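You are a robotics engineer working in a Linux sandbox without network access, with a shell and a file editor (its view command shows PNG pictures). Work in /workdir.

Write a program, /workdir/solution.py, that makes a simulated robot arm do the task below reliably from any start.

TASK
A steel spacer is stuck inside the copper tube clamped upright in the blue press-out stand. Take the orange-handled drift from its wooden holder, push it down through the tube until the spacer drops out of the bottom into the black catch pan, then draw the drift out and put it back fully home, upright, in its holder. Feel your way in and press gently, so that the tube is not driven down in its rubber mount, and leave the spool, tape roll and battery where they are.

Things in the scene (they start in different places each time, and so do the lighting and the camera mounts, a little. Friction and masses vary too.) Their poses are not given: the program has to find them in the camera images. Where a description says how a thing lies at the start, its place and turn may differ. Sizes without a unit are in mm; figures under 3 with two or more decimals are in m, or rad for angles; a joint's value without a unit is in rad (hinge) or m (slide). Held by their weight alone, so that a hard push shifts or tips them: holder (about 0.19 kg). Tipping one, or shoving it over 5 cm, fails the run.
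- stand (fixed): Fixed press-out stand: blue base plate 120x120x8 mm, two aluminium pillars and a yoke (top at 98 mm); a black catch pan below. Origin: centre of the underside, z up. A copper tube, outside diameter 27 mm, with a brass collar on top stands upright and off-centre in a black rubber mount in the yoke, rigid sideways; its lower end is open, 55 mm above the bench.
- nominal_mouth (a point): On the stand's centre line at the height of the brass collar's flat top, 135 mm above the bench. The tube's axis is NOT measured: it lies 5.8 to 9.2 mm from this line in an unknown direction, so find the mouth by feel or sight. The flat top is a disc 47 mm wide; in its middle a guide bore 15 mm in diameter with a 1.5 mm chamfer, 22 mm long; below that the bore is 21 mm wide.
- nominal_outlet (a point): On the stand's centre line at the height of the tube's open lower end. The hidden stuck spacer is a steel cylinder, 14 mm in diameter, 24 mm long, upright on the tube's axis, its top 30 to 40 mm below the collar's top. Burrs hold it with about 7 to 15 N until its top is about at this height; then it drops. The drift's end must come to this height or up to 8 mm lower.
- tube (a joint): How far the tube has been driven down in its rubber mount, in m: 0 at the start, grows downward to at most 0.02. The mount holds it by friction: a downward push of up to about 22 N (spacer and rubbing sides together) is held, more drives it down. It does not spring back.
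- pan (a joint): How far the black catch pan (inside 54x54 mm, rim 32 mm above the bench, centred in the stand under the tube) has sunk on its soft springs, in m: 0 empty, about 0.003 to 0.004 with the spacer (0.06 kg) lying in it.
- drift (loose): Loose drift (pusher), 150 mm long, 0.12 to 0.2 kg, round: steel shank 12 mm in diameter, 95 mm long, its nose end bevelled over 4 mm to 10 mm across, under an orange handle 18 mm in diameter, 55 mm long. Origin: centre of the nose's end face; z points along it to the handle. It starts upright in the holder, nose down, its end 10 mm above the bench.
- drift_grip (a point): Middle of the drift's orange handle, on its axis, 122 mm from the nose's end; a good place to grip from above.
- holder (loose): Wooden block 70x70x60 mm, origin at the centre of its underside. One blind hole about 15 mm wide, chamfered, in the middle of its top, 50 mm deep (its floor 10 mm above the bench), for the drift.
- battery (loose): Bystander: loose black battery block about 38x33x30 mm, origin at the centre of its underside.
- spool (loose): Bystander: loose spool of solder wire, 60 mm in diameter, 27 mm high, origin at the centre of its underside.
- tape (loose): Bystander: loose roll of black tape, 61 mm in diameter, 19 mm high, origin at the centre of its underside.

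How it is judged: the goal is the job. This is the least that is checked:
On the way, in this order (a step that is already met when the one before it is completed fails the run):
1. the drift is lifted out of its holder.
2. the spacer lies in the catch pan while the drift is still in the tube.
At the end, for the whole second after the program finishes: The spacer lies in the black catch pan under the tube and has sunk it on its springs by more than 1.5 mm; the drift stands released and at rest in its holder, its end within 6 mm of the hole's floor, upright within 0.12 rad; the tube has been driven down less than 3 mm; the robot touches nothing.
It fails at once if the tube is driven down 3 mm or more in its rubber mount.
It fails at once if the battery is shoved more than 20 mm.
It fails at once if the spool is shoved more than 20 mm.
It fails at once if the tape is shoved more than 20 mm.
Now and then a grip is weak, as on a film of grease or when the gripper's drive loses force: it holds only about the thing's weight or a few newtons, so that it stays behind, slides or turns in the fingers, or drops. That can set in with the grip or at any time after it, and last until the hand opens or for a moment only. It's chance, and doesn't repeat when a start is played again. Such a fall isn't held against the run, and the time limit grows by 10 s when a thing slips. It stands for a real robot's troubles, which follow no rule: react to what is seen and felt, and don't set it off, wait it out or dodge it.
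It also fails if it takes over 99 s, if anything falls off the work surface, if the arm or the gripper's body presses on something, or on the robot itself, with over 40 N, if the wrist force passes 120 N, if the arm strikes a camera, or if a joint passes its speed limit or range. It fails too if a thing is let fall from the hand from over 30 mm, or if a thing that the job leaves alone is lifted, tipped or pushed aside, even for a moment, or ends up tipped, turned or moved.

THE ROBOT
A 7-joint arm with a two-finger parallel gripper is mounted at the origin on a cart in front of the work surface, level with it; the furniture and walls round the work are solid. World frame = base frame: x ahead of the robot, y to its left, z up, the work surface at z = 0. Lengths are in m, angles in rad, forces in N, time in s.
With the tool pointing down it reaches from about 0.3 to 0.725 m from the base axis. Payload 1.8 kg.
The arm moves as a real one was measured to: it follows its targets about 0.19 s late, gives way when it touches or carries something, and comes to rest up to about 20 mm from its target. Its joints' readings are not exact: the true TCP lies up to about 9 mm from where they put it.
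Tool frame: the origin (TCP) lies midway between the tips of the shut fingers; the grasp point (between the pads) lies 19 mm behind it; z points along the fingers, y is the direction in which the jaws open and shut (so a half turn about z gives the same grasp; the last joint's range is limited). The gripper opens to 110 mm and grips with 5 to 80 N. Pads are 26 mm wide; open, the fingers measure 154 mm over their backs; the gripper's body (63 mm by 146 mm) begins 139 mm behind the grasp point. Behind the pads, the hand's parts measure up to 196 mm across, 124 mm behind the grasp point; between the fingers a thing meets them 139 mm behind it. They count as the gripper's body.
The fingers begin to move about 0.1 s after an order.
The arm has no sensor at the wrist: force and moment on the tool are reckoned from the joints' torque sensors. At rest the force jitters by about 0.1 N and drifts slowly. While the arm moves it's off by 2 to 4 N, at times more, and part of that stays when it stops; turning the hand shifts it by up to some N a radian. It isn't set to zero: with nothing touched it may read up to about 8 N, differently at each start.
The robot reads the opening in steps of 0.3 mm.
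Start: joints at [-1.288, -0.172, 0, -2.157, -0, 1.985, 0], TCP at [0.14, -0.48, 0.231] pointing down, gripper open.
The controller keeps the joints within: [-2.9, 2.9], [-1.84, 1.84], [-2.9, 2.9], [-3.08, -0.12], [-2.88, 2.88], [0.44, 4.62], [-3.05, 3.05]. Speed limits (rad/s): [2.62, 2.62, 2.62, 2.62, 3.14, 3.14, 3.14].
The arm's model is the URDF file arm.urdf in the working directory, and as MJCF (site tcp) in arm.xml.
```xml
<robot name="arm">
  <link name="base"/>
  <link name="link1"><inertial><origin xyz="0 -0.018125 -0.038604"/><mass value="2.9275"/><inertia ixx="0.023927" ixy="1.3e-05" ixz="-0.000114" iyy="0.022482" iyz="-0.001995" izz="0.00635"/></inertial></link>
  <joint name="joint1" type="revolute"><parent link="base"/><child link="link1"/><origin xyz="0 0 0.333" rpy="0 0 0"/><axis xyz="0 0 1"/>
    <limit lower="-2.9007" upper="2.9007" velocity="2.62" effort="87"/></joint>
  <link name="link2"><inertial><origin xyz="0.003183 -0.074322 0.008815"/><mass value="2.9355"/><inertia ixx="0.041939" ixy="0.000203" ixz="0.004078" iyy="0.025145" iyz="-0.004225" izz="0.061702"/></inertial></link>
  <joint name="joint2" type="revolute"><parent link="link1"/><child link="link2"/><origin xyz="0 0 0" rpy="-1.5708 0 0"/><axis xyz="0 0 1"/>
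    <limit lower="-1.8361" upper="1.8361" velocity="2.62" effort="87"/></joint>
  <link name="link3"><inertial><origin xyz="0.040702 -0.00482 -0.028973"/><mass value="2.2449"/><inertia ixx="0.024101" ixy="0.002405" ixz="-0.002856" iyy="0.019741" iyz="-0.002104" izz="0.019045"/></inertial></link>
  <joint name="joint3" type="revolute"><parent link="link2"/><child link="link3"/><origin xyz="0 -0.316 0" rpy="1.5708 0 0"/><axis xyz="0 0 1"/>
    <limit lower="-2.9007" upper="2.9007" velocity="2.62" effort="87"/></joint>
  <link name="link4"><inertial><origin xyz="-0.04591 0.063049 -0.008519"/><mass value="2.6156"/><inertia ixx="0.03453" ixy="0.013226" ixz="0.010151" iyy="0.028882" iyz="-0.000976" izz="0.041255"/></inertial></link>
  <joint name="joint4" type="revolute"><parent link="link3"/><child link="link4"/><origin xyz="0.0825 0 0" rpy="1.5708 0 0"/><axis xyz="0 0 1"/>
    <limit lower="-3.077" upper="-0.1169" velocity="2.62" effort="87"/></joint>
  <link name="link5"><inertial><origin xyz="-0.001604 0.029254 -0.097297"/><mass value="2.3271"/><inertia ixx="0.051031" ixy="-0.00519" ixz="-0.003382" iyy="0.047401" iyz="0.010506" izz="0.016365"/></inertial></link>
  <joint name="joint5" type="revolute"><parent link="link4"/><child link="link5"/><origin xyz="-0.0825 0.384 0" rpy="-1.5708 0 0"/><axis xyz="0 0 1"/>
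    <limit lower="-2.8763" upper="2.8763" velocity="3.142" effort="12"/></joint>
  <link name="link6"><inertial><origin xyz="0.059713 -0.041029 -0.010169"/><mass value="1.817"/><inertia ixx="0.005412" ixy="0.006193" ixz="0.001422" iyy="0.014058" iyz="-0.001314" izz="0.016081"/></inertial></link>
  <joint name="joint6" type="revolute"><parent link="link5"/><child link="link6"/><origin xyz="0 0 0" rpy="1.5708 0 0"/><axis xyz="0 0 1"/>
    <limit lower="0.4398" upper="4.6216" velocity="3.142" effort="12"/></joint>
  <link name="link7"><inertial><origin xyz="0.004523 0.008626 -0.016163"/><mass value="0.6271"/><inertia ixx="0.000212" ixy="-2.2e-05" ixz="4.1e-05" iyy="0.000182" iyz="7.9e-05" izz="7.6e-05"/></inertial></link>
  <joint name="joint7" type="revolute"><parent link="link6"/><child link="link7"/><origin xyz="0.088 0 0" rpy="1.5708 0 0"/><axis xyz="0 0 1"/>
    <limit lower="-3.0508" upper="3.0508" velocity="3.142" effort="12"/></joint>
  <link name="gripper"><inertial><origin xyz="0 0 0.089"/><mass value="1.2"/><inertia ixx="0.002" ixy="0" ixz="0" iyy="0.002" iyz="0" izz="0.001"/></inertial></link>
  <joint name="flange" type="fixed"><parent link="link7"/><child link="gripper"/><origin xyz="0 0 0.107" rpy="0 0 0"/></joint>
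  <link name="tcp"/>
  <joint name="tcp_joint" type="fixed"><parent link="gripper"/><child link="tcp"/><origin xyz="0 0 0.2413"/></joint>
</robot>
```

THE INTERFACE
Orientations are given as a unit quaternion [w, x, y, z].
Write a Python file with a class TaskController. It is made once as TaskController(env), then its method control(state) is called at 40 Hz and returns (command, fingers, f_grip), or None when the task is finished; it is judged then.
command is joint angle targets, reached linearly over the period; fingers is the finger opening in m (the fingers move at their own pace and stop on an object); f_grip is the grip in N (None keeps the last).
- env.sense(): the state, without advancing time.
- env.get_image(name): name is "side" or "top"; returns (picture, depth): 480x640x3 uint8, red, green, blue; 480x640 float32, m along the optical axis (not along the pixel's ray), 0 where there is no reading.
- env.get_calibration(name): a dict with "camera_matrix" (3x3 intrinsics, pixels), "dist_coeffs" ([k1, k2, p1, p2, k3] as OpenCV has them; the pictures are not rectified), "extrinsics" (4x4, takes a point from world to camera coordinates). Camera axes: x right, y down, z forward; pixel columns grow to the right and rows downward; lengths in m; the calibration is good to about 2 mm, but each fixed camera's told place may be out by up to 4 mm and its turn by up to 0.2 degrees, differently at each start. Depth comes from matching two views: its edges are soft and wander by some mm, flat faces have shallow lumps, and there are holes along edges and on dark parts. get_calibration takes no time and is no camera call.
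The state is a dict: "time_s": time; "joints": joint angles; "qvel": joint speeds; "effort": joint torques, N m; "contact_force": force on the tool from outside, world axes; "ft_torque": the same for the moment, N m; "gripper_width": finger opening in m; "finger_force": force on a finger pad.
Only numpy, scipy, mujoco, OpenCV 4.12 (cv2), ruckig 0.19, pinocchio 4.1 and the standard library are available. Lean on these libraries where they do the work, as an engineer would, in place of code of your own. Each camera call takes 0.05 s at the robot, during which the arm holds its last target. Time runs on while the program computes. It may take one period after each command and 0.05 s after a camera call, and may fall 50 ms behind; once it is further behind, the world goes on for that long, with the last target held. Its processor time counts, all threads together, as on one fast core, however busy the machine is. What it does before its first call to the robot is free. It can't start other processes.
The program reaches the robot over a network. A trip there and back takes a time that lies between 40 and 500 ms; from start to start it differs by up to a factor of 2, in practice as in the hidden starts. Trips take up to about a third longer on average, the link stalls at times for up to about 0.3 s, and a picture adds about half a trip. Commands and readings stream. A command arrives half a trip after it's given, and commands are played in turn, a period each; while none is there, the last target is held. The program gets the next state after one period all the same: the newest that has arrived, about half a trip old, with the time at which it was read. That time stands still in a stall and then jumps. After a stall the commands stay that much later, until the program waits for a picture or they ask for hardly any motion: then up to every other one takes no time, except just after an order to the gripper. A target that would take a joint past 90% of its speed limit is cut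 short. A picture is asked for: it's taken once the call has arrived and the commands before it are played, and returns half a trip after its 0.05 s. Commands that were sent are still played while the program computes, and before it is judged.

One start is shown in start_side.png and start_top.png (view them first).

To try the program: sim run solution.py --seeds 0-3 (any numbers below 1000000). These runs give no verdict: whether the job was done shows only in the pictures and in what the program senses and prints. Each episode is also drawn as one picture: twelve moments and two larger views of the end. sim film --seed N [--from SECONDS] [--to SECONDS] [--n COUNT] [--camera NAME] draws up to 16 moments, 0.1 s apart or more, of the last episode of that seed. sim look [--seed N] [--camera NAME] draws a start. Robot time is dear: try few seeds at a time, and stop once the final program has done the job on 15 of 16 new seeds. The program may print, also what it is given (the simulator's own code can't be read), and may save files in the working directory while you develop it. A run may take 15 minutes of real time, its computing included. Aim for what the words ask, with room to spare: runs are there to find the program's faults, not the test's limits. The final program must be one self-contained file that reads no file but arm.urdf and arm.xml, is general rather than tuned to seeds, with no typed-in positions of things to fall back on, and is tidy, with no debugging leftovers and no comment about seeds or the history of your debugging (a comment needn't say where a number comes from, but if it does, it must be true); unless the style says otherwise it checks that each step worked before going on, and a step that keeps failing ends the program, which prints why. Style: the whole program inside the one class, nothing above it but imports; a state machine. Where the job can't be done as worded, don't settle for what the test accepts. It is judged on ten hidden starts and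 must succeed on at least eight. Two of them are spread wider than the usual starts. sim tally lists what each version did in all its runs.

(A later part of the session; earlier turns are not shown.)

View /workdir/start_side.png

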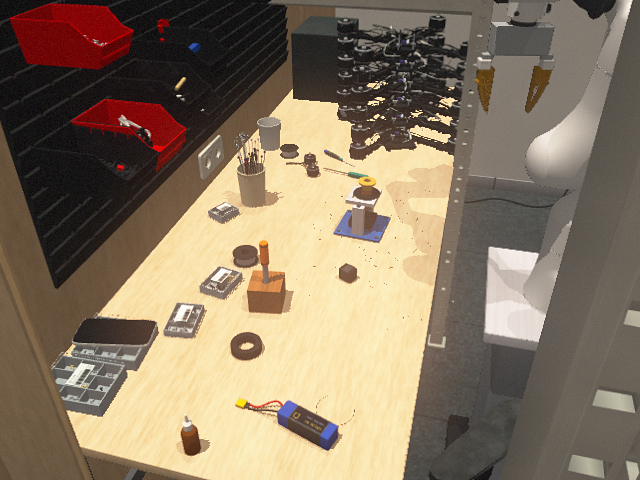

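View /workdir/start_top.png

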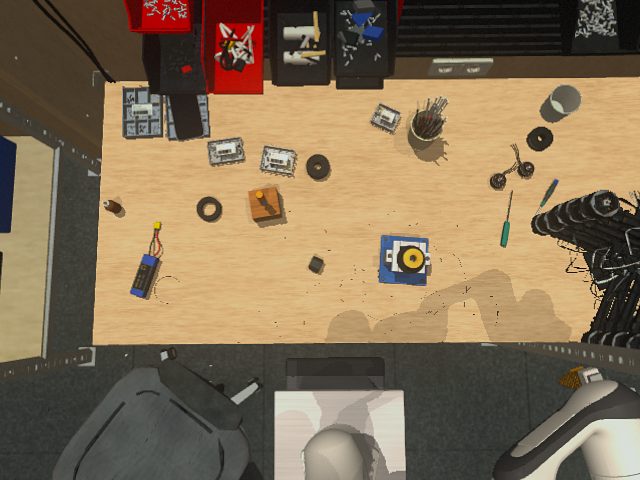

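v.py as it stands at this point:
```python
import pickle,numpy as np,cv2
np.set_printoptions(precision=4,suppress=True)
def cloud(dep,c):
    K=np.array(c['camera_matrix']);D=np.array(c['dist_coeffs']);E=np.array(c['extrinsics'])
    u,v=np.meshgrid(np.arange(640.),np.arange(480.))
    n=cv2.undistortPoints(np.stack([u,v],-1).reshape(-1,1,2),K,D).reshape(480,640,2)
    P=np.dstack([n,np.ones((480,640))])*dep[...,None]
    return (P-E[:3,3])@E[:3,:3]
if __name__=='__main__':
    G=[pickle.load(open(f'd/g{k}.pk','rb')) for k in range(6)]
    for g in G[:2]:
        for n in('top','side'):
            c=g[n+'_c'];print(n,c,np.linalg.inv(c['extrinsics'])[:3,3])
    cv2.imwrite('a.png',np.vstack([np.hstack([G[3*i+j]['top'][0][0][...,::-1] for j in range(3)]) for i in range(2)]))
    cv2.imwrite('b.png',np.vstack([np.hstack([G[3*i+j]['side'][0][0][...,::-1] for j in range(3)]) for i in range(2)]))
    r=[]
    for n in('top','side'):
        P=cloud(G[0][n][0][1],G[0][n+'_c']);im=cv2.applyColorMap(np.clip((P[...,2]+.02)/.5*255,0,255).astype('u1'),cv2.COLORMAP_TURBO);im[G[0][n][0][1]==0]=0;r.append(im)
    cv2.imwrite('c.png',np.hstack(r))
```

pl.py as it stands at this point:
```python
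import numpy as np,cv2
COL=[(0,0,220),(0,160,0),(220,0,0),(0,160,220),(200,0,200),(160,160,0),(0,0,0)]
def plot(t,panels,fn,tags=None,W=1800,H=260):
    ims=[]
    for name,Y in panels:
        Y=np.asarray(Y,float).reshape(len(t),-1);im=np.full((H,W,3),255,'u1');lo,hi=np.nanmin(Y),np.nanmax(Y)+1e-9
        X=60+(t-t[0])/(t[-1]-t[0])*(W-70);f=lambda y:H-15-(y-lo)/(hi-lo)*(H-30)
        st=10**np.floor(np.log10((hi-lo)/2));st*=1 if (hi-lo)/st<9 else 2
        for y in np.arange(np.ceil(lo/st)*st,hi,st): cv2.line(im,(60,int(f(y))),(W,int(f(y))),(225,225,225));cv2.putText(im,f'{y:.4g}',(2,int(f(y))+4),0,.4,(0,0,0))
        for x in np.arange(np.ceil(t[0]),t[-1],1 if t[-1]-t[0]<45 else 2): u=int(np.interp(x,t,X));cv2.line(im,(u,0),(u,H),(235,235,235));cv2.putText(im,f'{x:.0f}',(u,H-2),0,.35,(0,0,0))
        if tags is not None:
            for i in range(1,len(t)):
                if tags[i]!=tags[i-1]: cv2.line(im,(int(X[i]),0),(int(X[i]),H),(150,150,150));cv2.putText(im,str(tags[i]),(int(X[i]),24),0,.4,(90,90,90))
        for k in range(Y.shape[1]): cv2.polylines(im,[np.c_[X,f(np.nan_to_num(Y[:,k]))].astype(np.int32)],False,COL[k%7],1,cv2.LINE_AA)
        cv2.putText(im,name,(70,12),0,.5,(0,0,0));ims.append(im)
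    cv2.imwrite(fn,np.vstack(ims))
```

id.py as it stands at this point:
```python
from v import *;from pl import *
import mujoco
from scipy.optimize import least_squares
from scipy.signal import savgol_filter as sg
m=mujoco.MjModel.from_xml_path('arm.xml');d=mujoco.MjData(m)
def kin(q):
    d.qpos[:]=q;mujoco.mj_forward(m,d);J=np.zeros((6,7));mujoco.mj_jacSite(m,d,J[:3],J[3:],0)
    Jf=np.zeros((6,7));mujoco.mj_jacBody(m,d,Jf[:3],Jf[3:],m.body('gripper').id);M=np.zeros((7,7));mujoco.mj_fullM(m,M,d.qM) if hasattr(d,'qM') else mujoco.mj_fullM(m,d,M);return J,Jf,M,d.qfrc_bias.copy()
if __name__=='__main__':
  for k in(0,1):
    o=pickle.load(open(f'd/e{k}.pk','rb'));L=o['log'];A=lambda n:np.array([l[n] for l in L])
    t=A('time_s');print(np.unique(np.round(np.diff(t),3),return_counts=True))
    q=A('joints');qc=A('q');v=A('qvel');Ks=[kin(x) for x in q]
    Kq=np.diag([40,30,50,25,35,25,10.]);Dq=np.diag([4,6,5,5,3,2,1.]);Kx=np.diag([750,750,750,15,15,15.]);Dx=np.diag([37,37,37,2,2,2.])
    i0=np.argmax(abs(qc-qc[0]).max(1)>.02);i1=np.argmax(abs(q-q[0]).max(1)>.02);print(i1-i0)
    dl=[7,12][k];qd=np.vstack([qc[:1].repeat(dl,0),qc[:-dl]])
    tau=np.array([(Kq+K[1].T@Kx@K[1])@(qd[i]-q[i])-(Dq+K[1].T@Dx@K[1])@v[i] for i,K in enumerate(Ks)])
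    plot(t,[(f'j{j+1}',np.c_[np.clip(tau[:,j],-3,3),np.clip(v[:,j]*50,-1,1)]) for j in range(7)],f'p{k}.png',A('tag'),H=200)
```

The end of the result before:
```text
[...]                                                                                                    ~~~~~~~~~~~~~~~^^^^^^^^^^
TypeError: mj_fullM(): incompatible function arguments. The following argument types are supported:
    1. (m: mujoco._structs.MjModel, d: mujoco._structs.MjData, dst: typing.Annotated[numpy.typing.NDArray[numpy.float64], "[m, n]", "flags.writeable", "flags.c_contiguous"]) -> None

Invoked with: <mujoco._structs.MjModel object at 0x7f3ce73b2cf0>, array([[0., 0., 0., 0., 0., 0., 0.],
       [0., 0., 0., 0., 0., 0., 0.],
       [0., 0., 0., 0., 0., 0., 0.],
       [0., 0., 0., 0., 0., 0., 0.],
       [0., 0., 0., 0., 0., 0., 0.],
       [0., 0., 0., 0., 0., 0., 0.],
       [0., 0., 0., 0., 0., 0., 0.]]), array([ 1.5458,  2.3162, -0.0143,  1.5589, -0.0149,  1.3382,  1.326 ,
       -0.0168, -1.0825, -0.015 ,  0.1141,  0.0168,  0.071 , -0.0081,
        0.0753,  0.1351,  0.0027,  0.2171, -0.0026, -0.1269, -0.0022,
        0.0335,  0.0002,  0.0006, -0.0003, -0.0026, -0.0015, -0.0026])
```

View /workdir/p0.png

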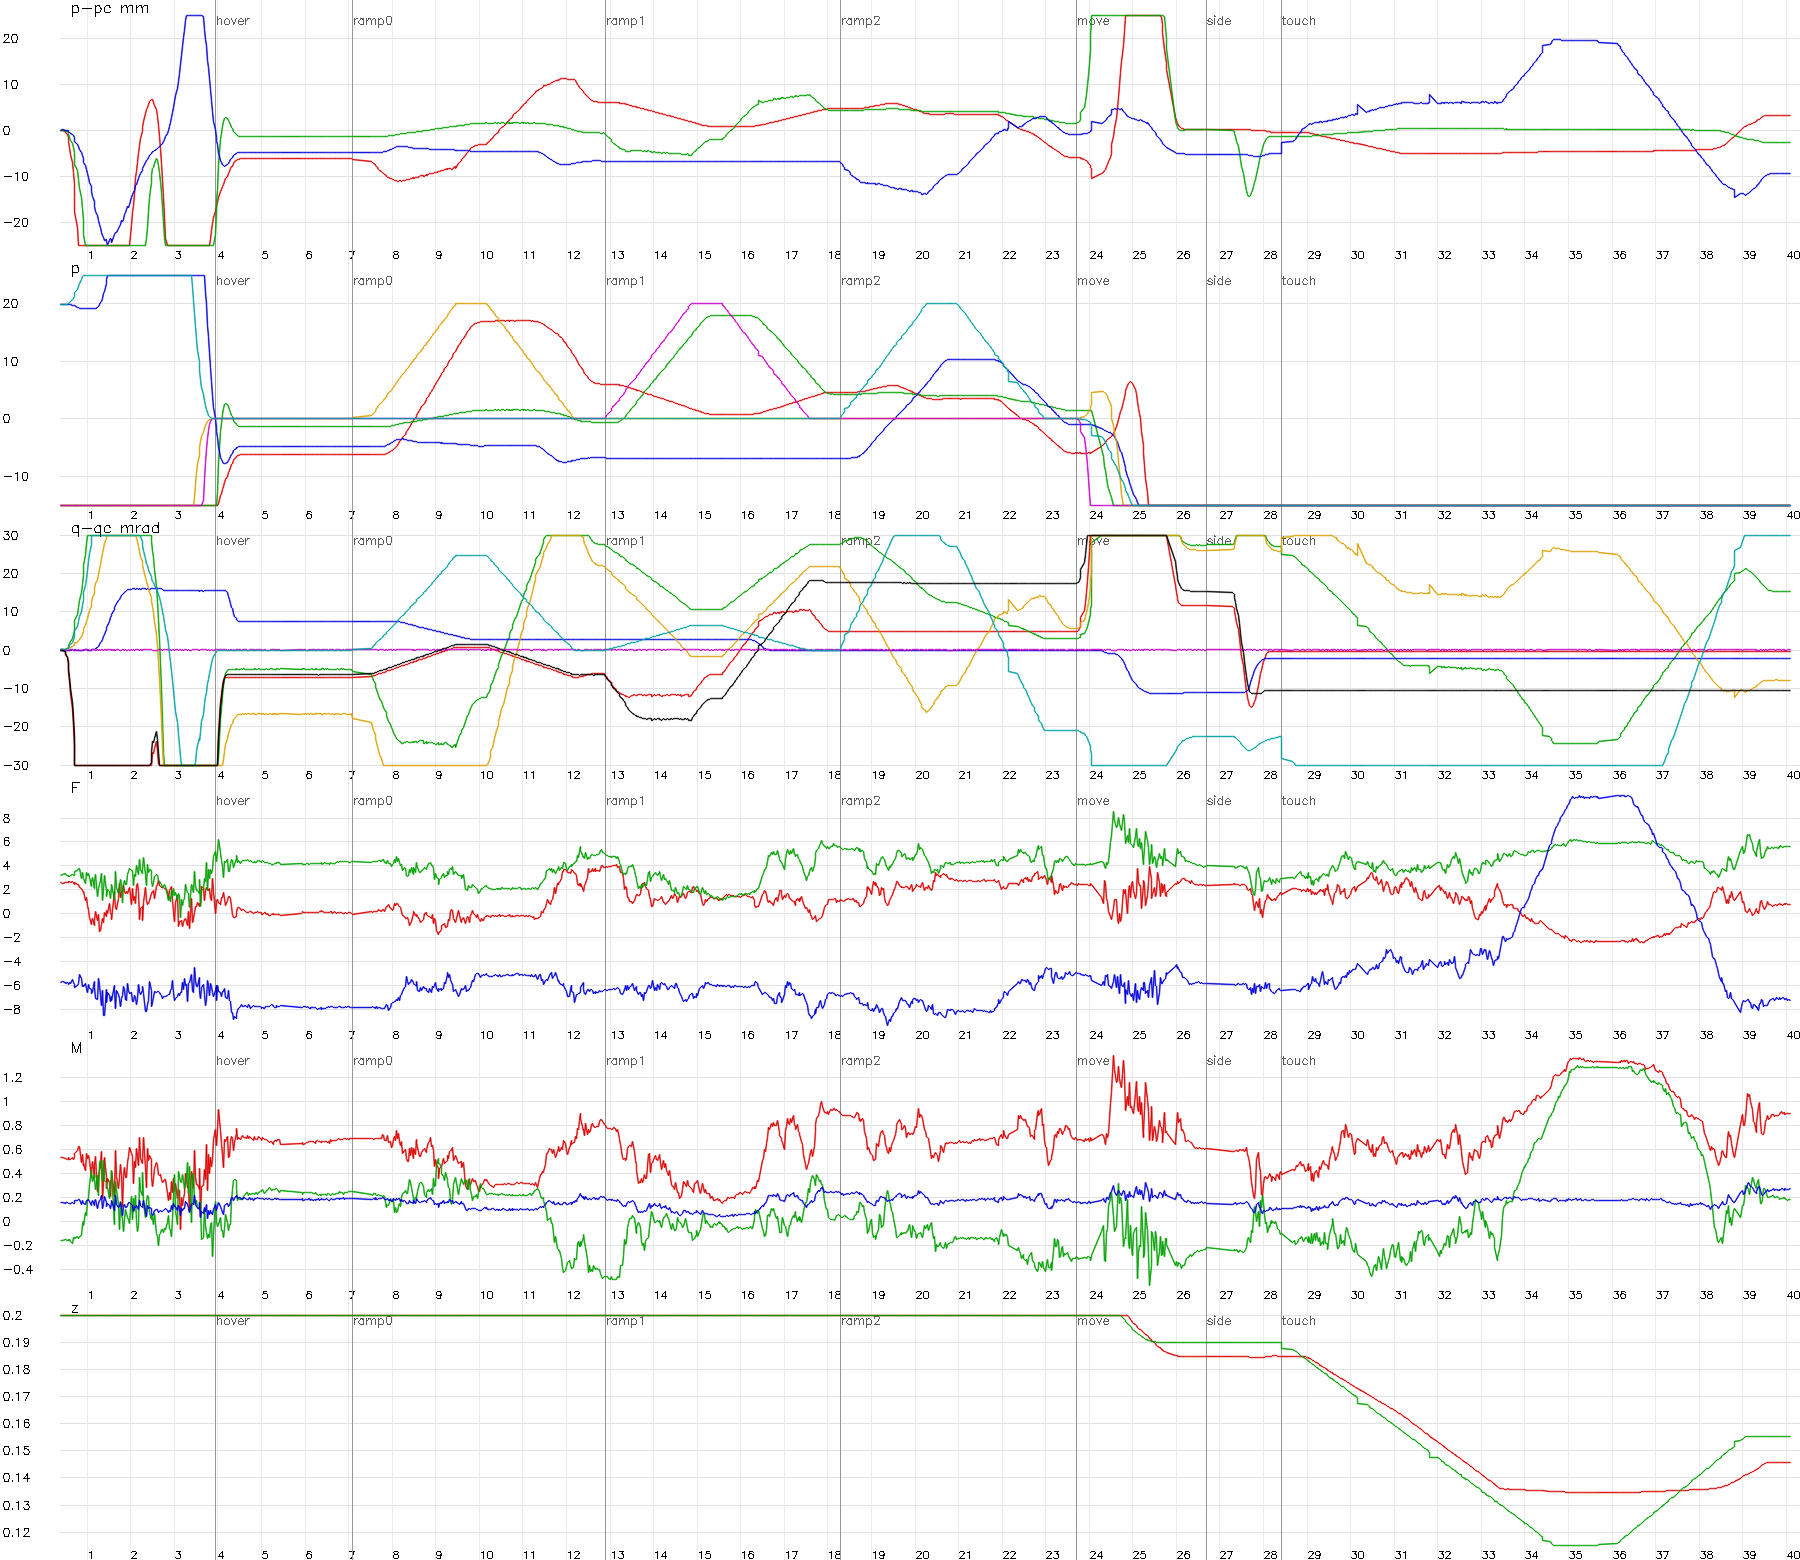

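```bash
cd /workdir; cat > id.py <<'E'
from v import *;from pl import *
import mujoco
from scipy.optimize import least_squares
from scipy.signal import savgol_filter as sg
from scipy.ndimage import maximum_filter1d,median_filter
m=mujoco.MjModel.from_xml_path('arm.xml');m.opt.gravity[:]=0;d=mujoco.MjData(m)
def kin(q,v):
    d.qpos[:]=q;d.qvel[:]=v;mujoco.mj_forward(m,d);J=np.zeros((6,7));mujoco.mj_jacSite(m,d,J[:3],J[3:],0)
    M=np.zeros((7,7));mujoco.mj_fullM(m,d,M);return J,d.site_xmat[0].reshape(3,3)[:,2].copy(),M,d.qfrc_bias.copy()
D=[]
for k in(0,1):
    o=pickle.load(open(f'd/e{k}.pk','rb'));L=o['log'];A=lambda n:np.array([l[n] for l in L])
    t=A('time_s');n=np.arange(len(t));tc=median_filter(t-n*.025,31)+n*.025
    tu,iu=np.unique(t,return_index=True);tg=np.arange(tu[0],tu[-1],.025)
    I=lambda X,tt=tu,ii=iu:np.array([np.interp(tg,tt,x) for x in X[ii].T]).T
    q=I(A('joints'));v=I(A('qvel'));a=sg(v,7,2,deriv=1,delta=.025,axis=0);F=I(np.c_[A('contact_force'),A('ft_torque')])
    Ks=[kin(x,y) for x,y in zip(q,v)];J,Z,M,C=[np.array([K[i] for K in Ks]) for i in range(4)]
    ok=np.ones(len(tg),bool)
    for i in np.where(np.diff(t)>.09)[0]: ok&=~((tg>t[i]-.1)&(tg<t[i+1]+.8))
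    i0=np.searchsorted(tg,[33.0,33.6][k]);F0=F[i0-40:i0].mean(0);Fe=(F-F0)*((tg>tg[i0])&(tg<tg[i0]+6))[:,None]
    D.append(dict(t=tg,q=q,v=v,J=J,Z=Z,dyn=np.einsum('nij,nj->ni',M,a)+C-np.einsum('nij,ni->nj',J,Fe),tc=tc,qc=A('q'),ok=ok))
def tau(x,S,k):
    Kq,Dq,kx,kr,dx,dr,off=x[:7],x[7:14],*x[14:19];dl=x[19+k]
    qd=np.array([np.interp(S['t']-dl,S['tc'],c) for c in S['qc'].T]).T;e=qd-S['q'];v=S['v']
    J=S['J'].copy();r=-off*S['Z'];J[:,:3]+=np.cross(J[:,3:].transpose(0,2,1),r[:,None,:]).transpose(0,2,1)
    w=np.einsum('nij,nj->ni',J,e)*np.r_[[kx]*3,[kr]*3]-np.einsum('nij,nj->ni',J,v)*np.r_[[dx]*3,[dr]*3]
    return Kq*e-Dq*v+np.einsum('nij,ni->nj',J,w)-S['dyn']
x0=np.r_[40,30,50,25,35,25,10,4,6,5,5,3,2,1,750,15,37,2,.24,.15,.25,[.5]*14,[0]*14]
def res(x):
    R=[]
    for k,S in enumerate(D):
        T=tau(x,S,k)-x[21+7*k:28+7*k]*np.sign(S['v'])-x[35+7*k:42+7*k];R.append(T[(abs(S['v'])>.006)&S['ok'][:,None]])
    return np.r_[np.concatenate(R),(x-x0)[:14]/x0[:14]*.7,(x-x0)[21:]*.05]
r=least_squares(res,x0,loss='soft_l1',f_scale=.1,x_scale=abs(x0)+.1);x=r.x
print(x[:7],x[7:14],x[14:21],x[21:].reshape(4,7),np.median(abs(r.fun)),np.median(abs(res(x0))),sep='\n')
for k,S in enumerate(D):
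    T=tau(x,S,k);plot(S['t'],[(f'j{j+1}',np.c_[np.clip(T[:,j],-2.5,2.5),np.clip(S['v'][:,j]*50,-1,1)]) for j in range(7)],f'p{k}.png',H=200)
E
python id.py
```

View /workdir/p0.png

```text
[ 5.5375 10.6674 49.1158  0.3481 35.      3.9553  0.7242]
[2.3292 3.0979 4.3909 1.2691 3.     1.1768 0.2852]
[69.6848  4.4728 22.0539  1.3521  0.2253 -0.0333  0.025 ]
[[ 0.2152  0.3265  0.181   0.0081  0.5     0.1495  0.0778]
 [ 0.1397  0.2953  0.1023  0.05    0.5     0.1517  0.0634]
 [-0.0784 -0.307  -0.3572  0.1842 -0.      0.0675 -0.0302]
 [-0.0135 -0.2955 -0.2614  0.1928 -0.      0.0672 -0.0062]]
0.03395519803968272
1.2729404098801813
```

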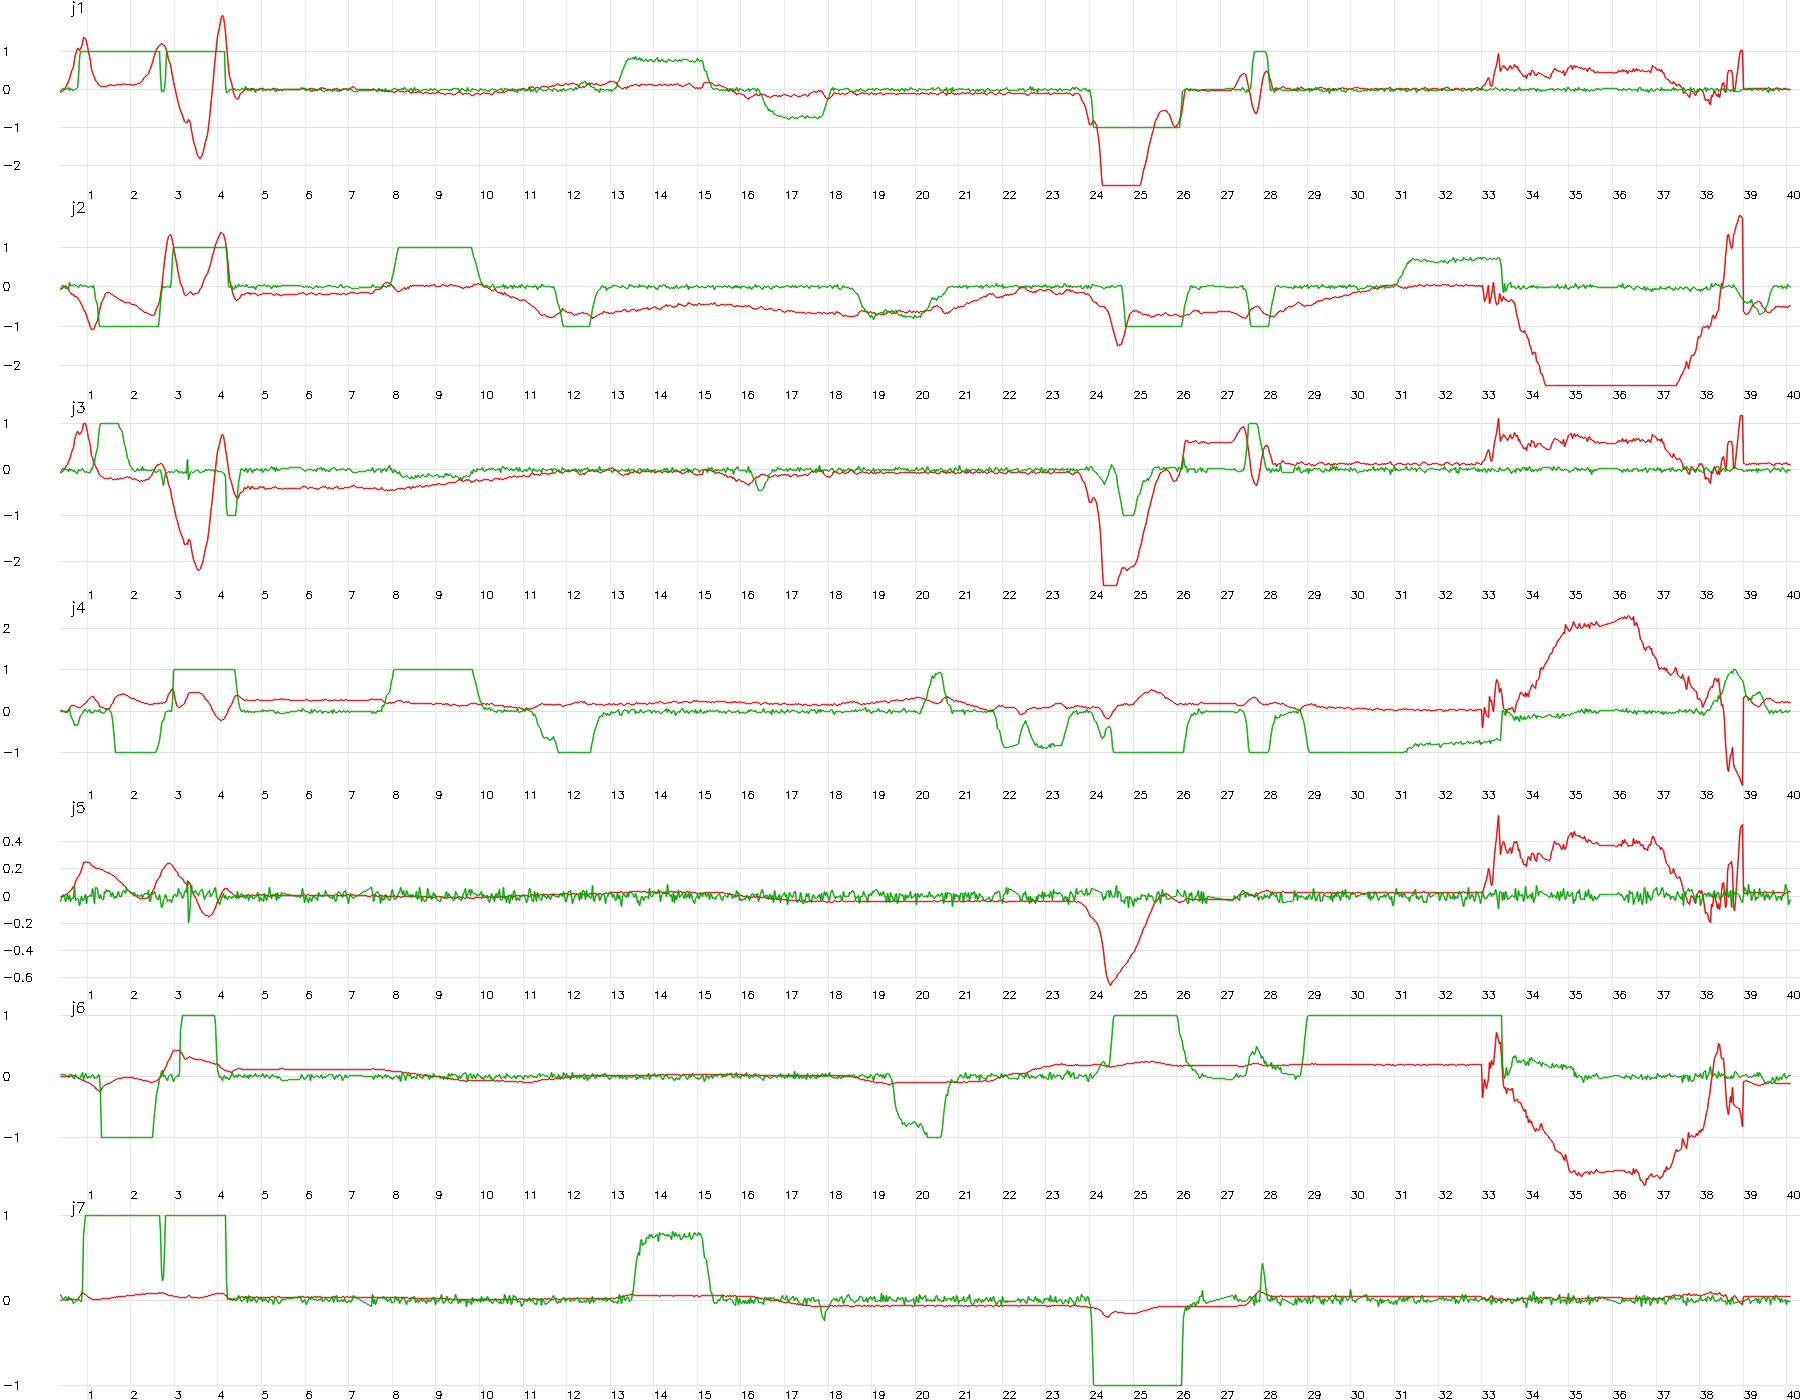

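```bash
cd /workdir; python - <<'E'
s=open('id.py').read()
s=s[:s.index('def res(x)')]+'''
fix=[0,1,2,3,4,5,6,9,11]
free=[i for i in range(len(x0)) if i not in fix]
def full(y): x=x0.copy();x[free]=y;return x
def res(y):
    R=[];x=full(y)
    for k,S in enumerate(D):
        T=tau(x,S,k)-x[21+7*k:28+7*k]*np.sign(S['v'])-x[35+7*k:42+7*k]
        T/=1+3*abs(S['v']).max(1,keepdims=True)
        R.append(T[(abs(S['v'])>.006)&S['ok'][:,None]])
    return np.r_[np.concatenate(R),(x-x0)[:14]/x0[:14]*.7,(x-x0)[21:]*.05]
r=least_squares(res,x0[free],loss='soft_l1',f_scale=.1,x_scale=abs(x0[free])+.1);x=full(r.x)
print(x[:7],x[7:14],x[14:21],x[21:].reshape(4,7),np.median(abs(r.fun)),sep='\\n')
for k,S in enumerate(D):
    T=tau(x,S,k);plot(S['t'],[(f'j{j+1}',np.c_[np.clip(T[:,j],-3.5,3.5),np.clip(S['v'][:,j]*50,-1,1)]) for j in range(7)],f'p{k}.png',H=200)
'''
open('id.py','w').write(s)
E
python id.py
```

View /workdir/p0.png

```text
[40. 30. 50. 25. 35. 25. 10.]
[7.251  7.2156 5.     6.5408 3.     2.1858 1.5386]
[210.8851   6.2805  29.5765  -1.518    0.2482   0.1815   0.2408]
[[ 0.6121  0.9017  0.4007  0.6546  0.5     0.7059  0.5439]
 [ 0.697   0.8173  0.349   0.5719  0.5     0.7268  0.2237]
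 [-0.0458 -0.9825 -0.1895  0.5665  0.      0.0987 -0.3664]
 [-0.0352 -0.9363 -0.2457  0.5599 -0.      0.0834 -0.0335]]
0.0579954342187787
```

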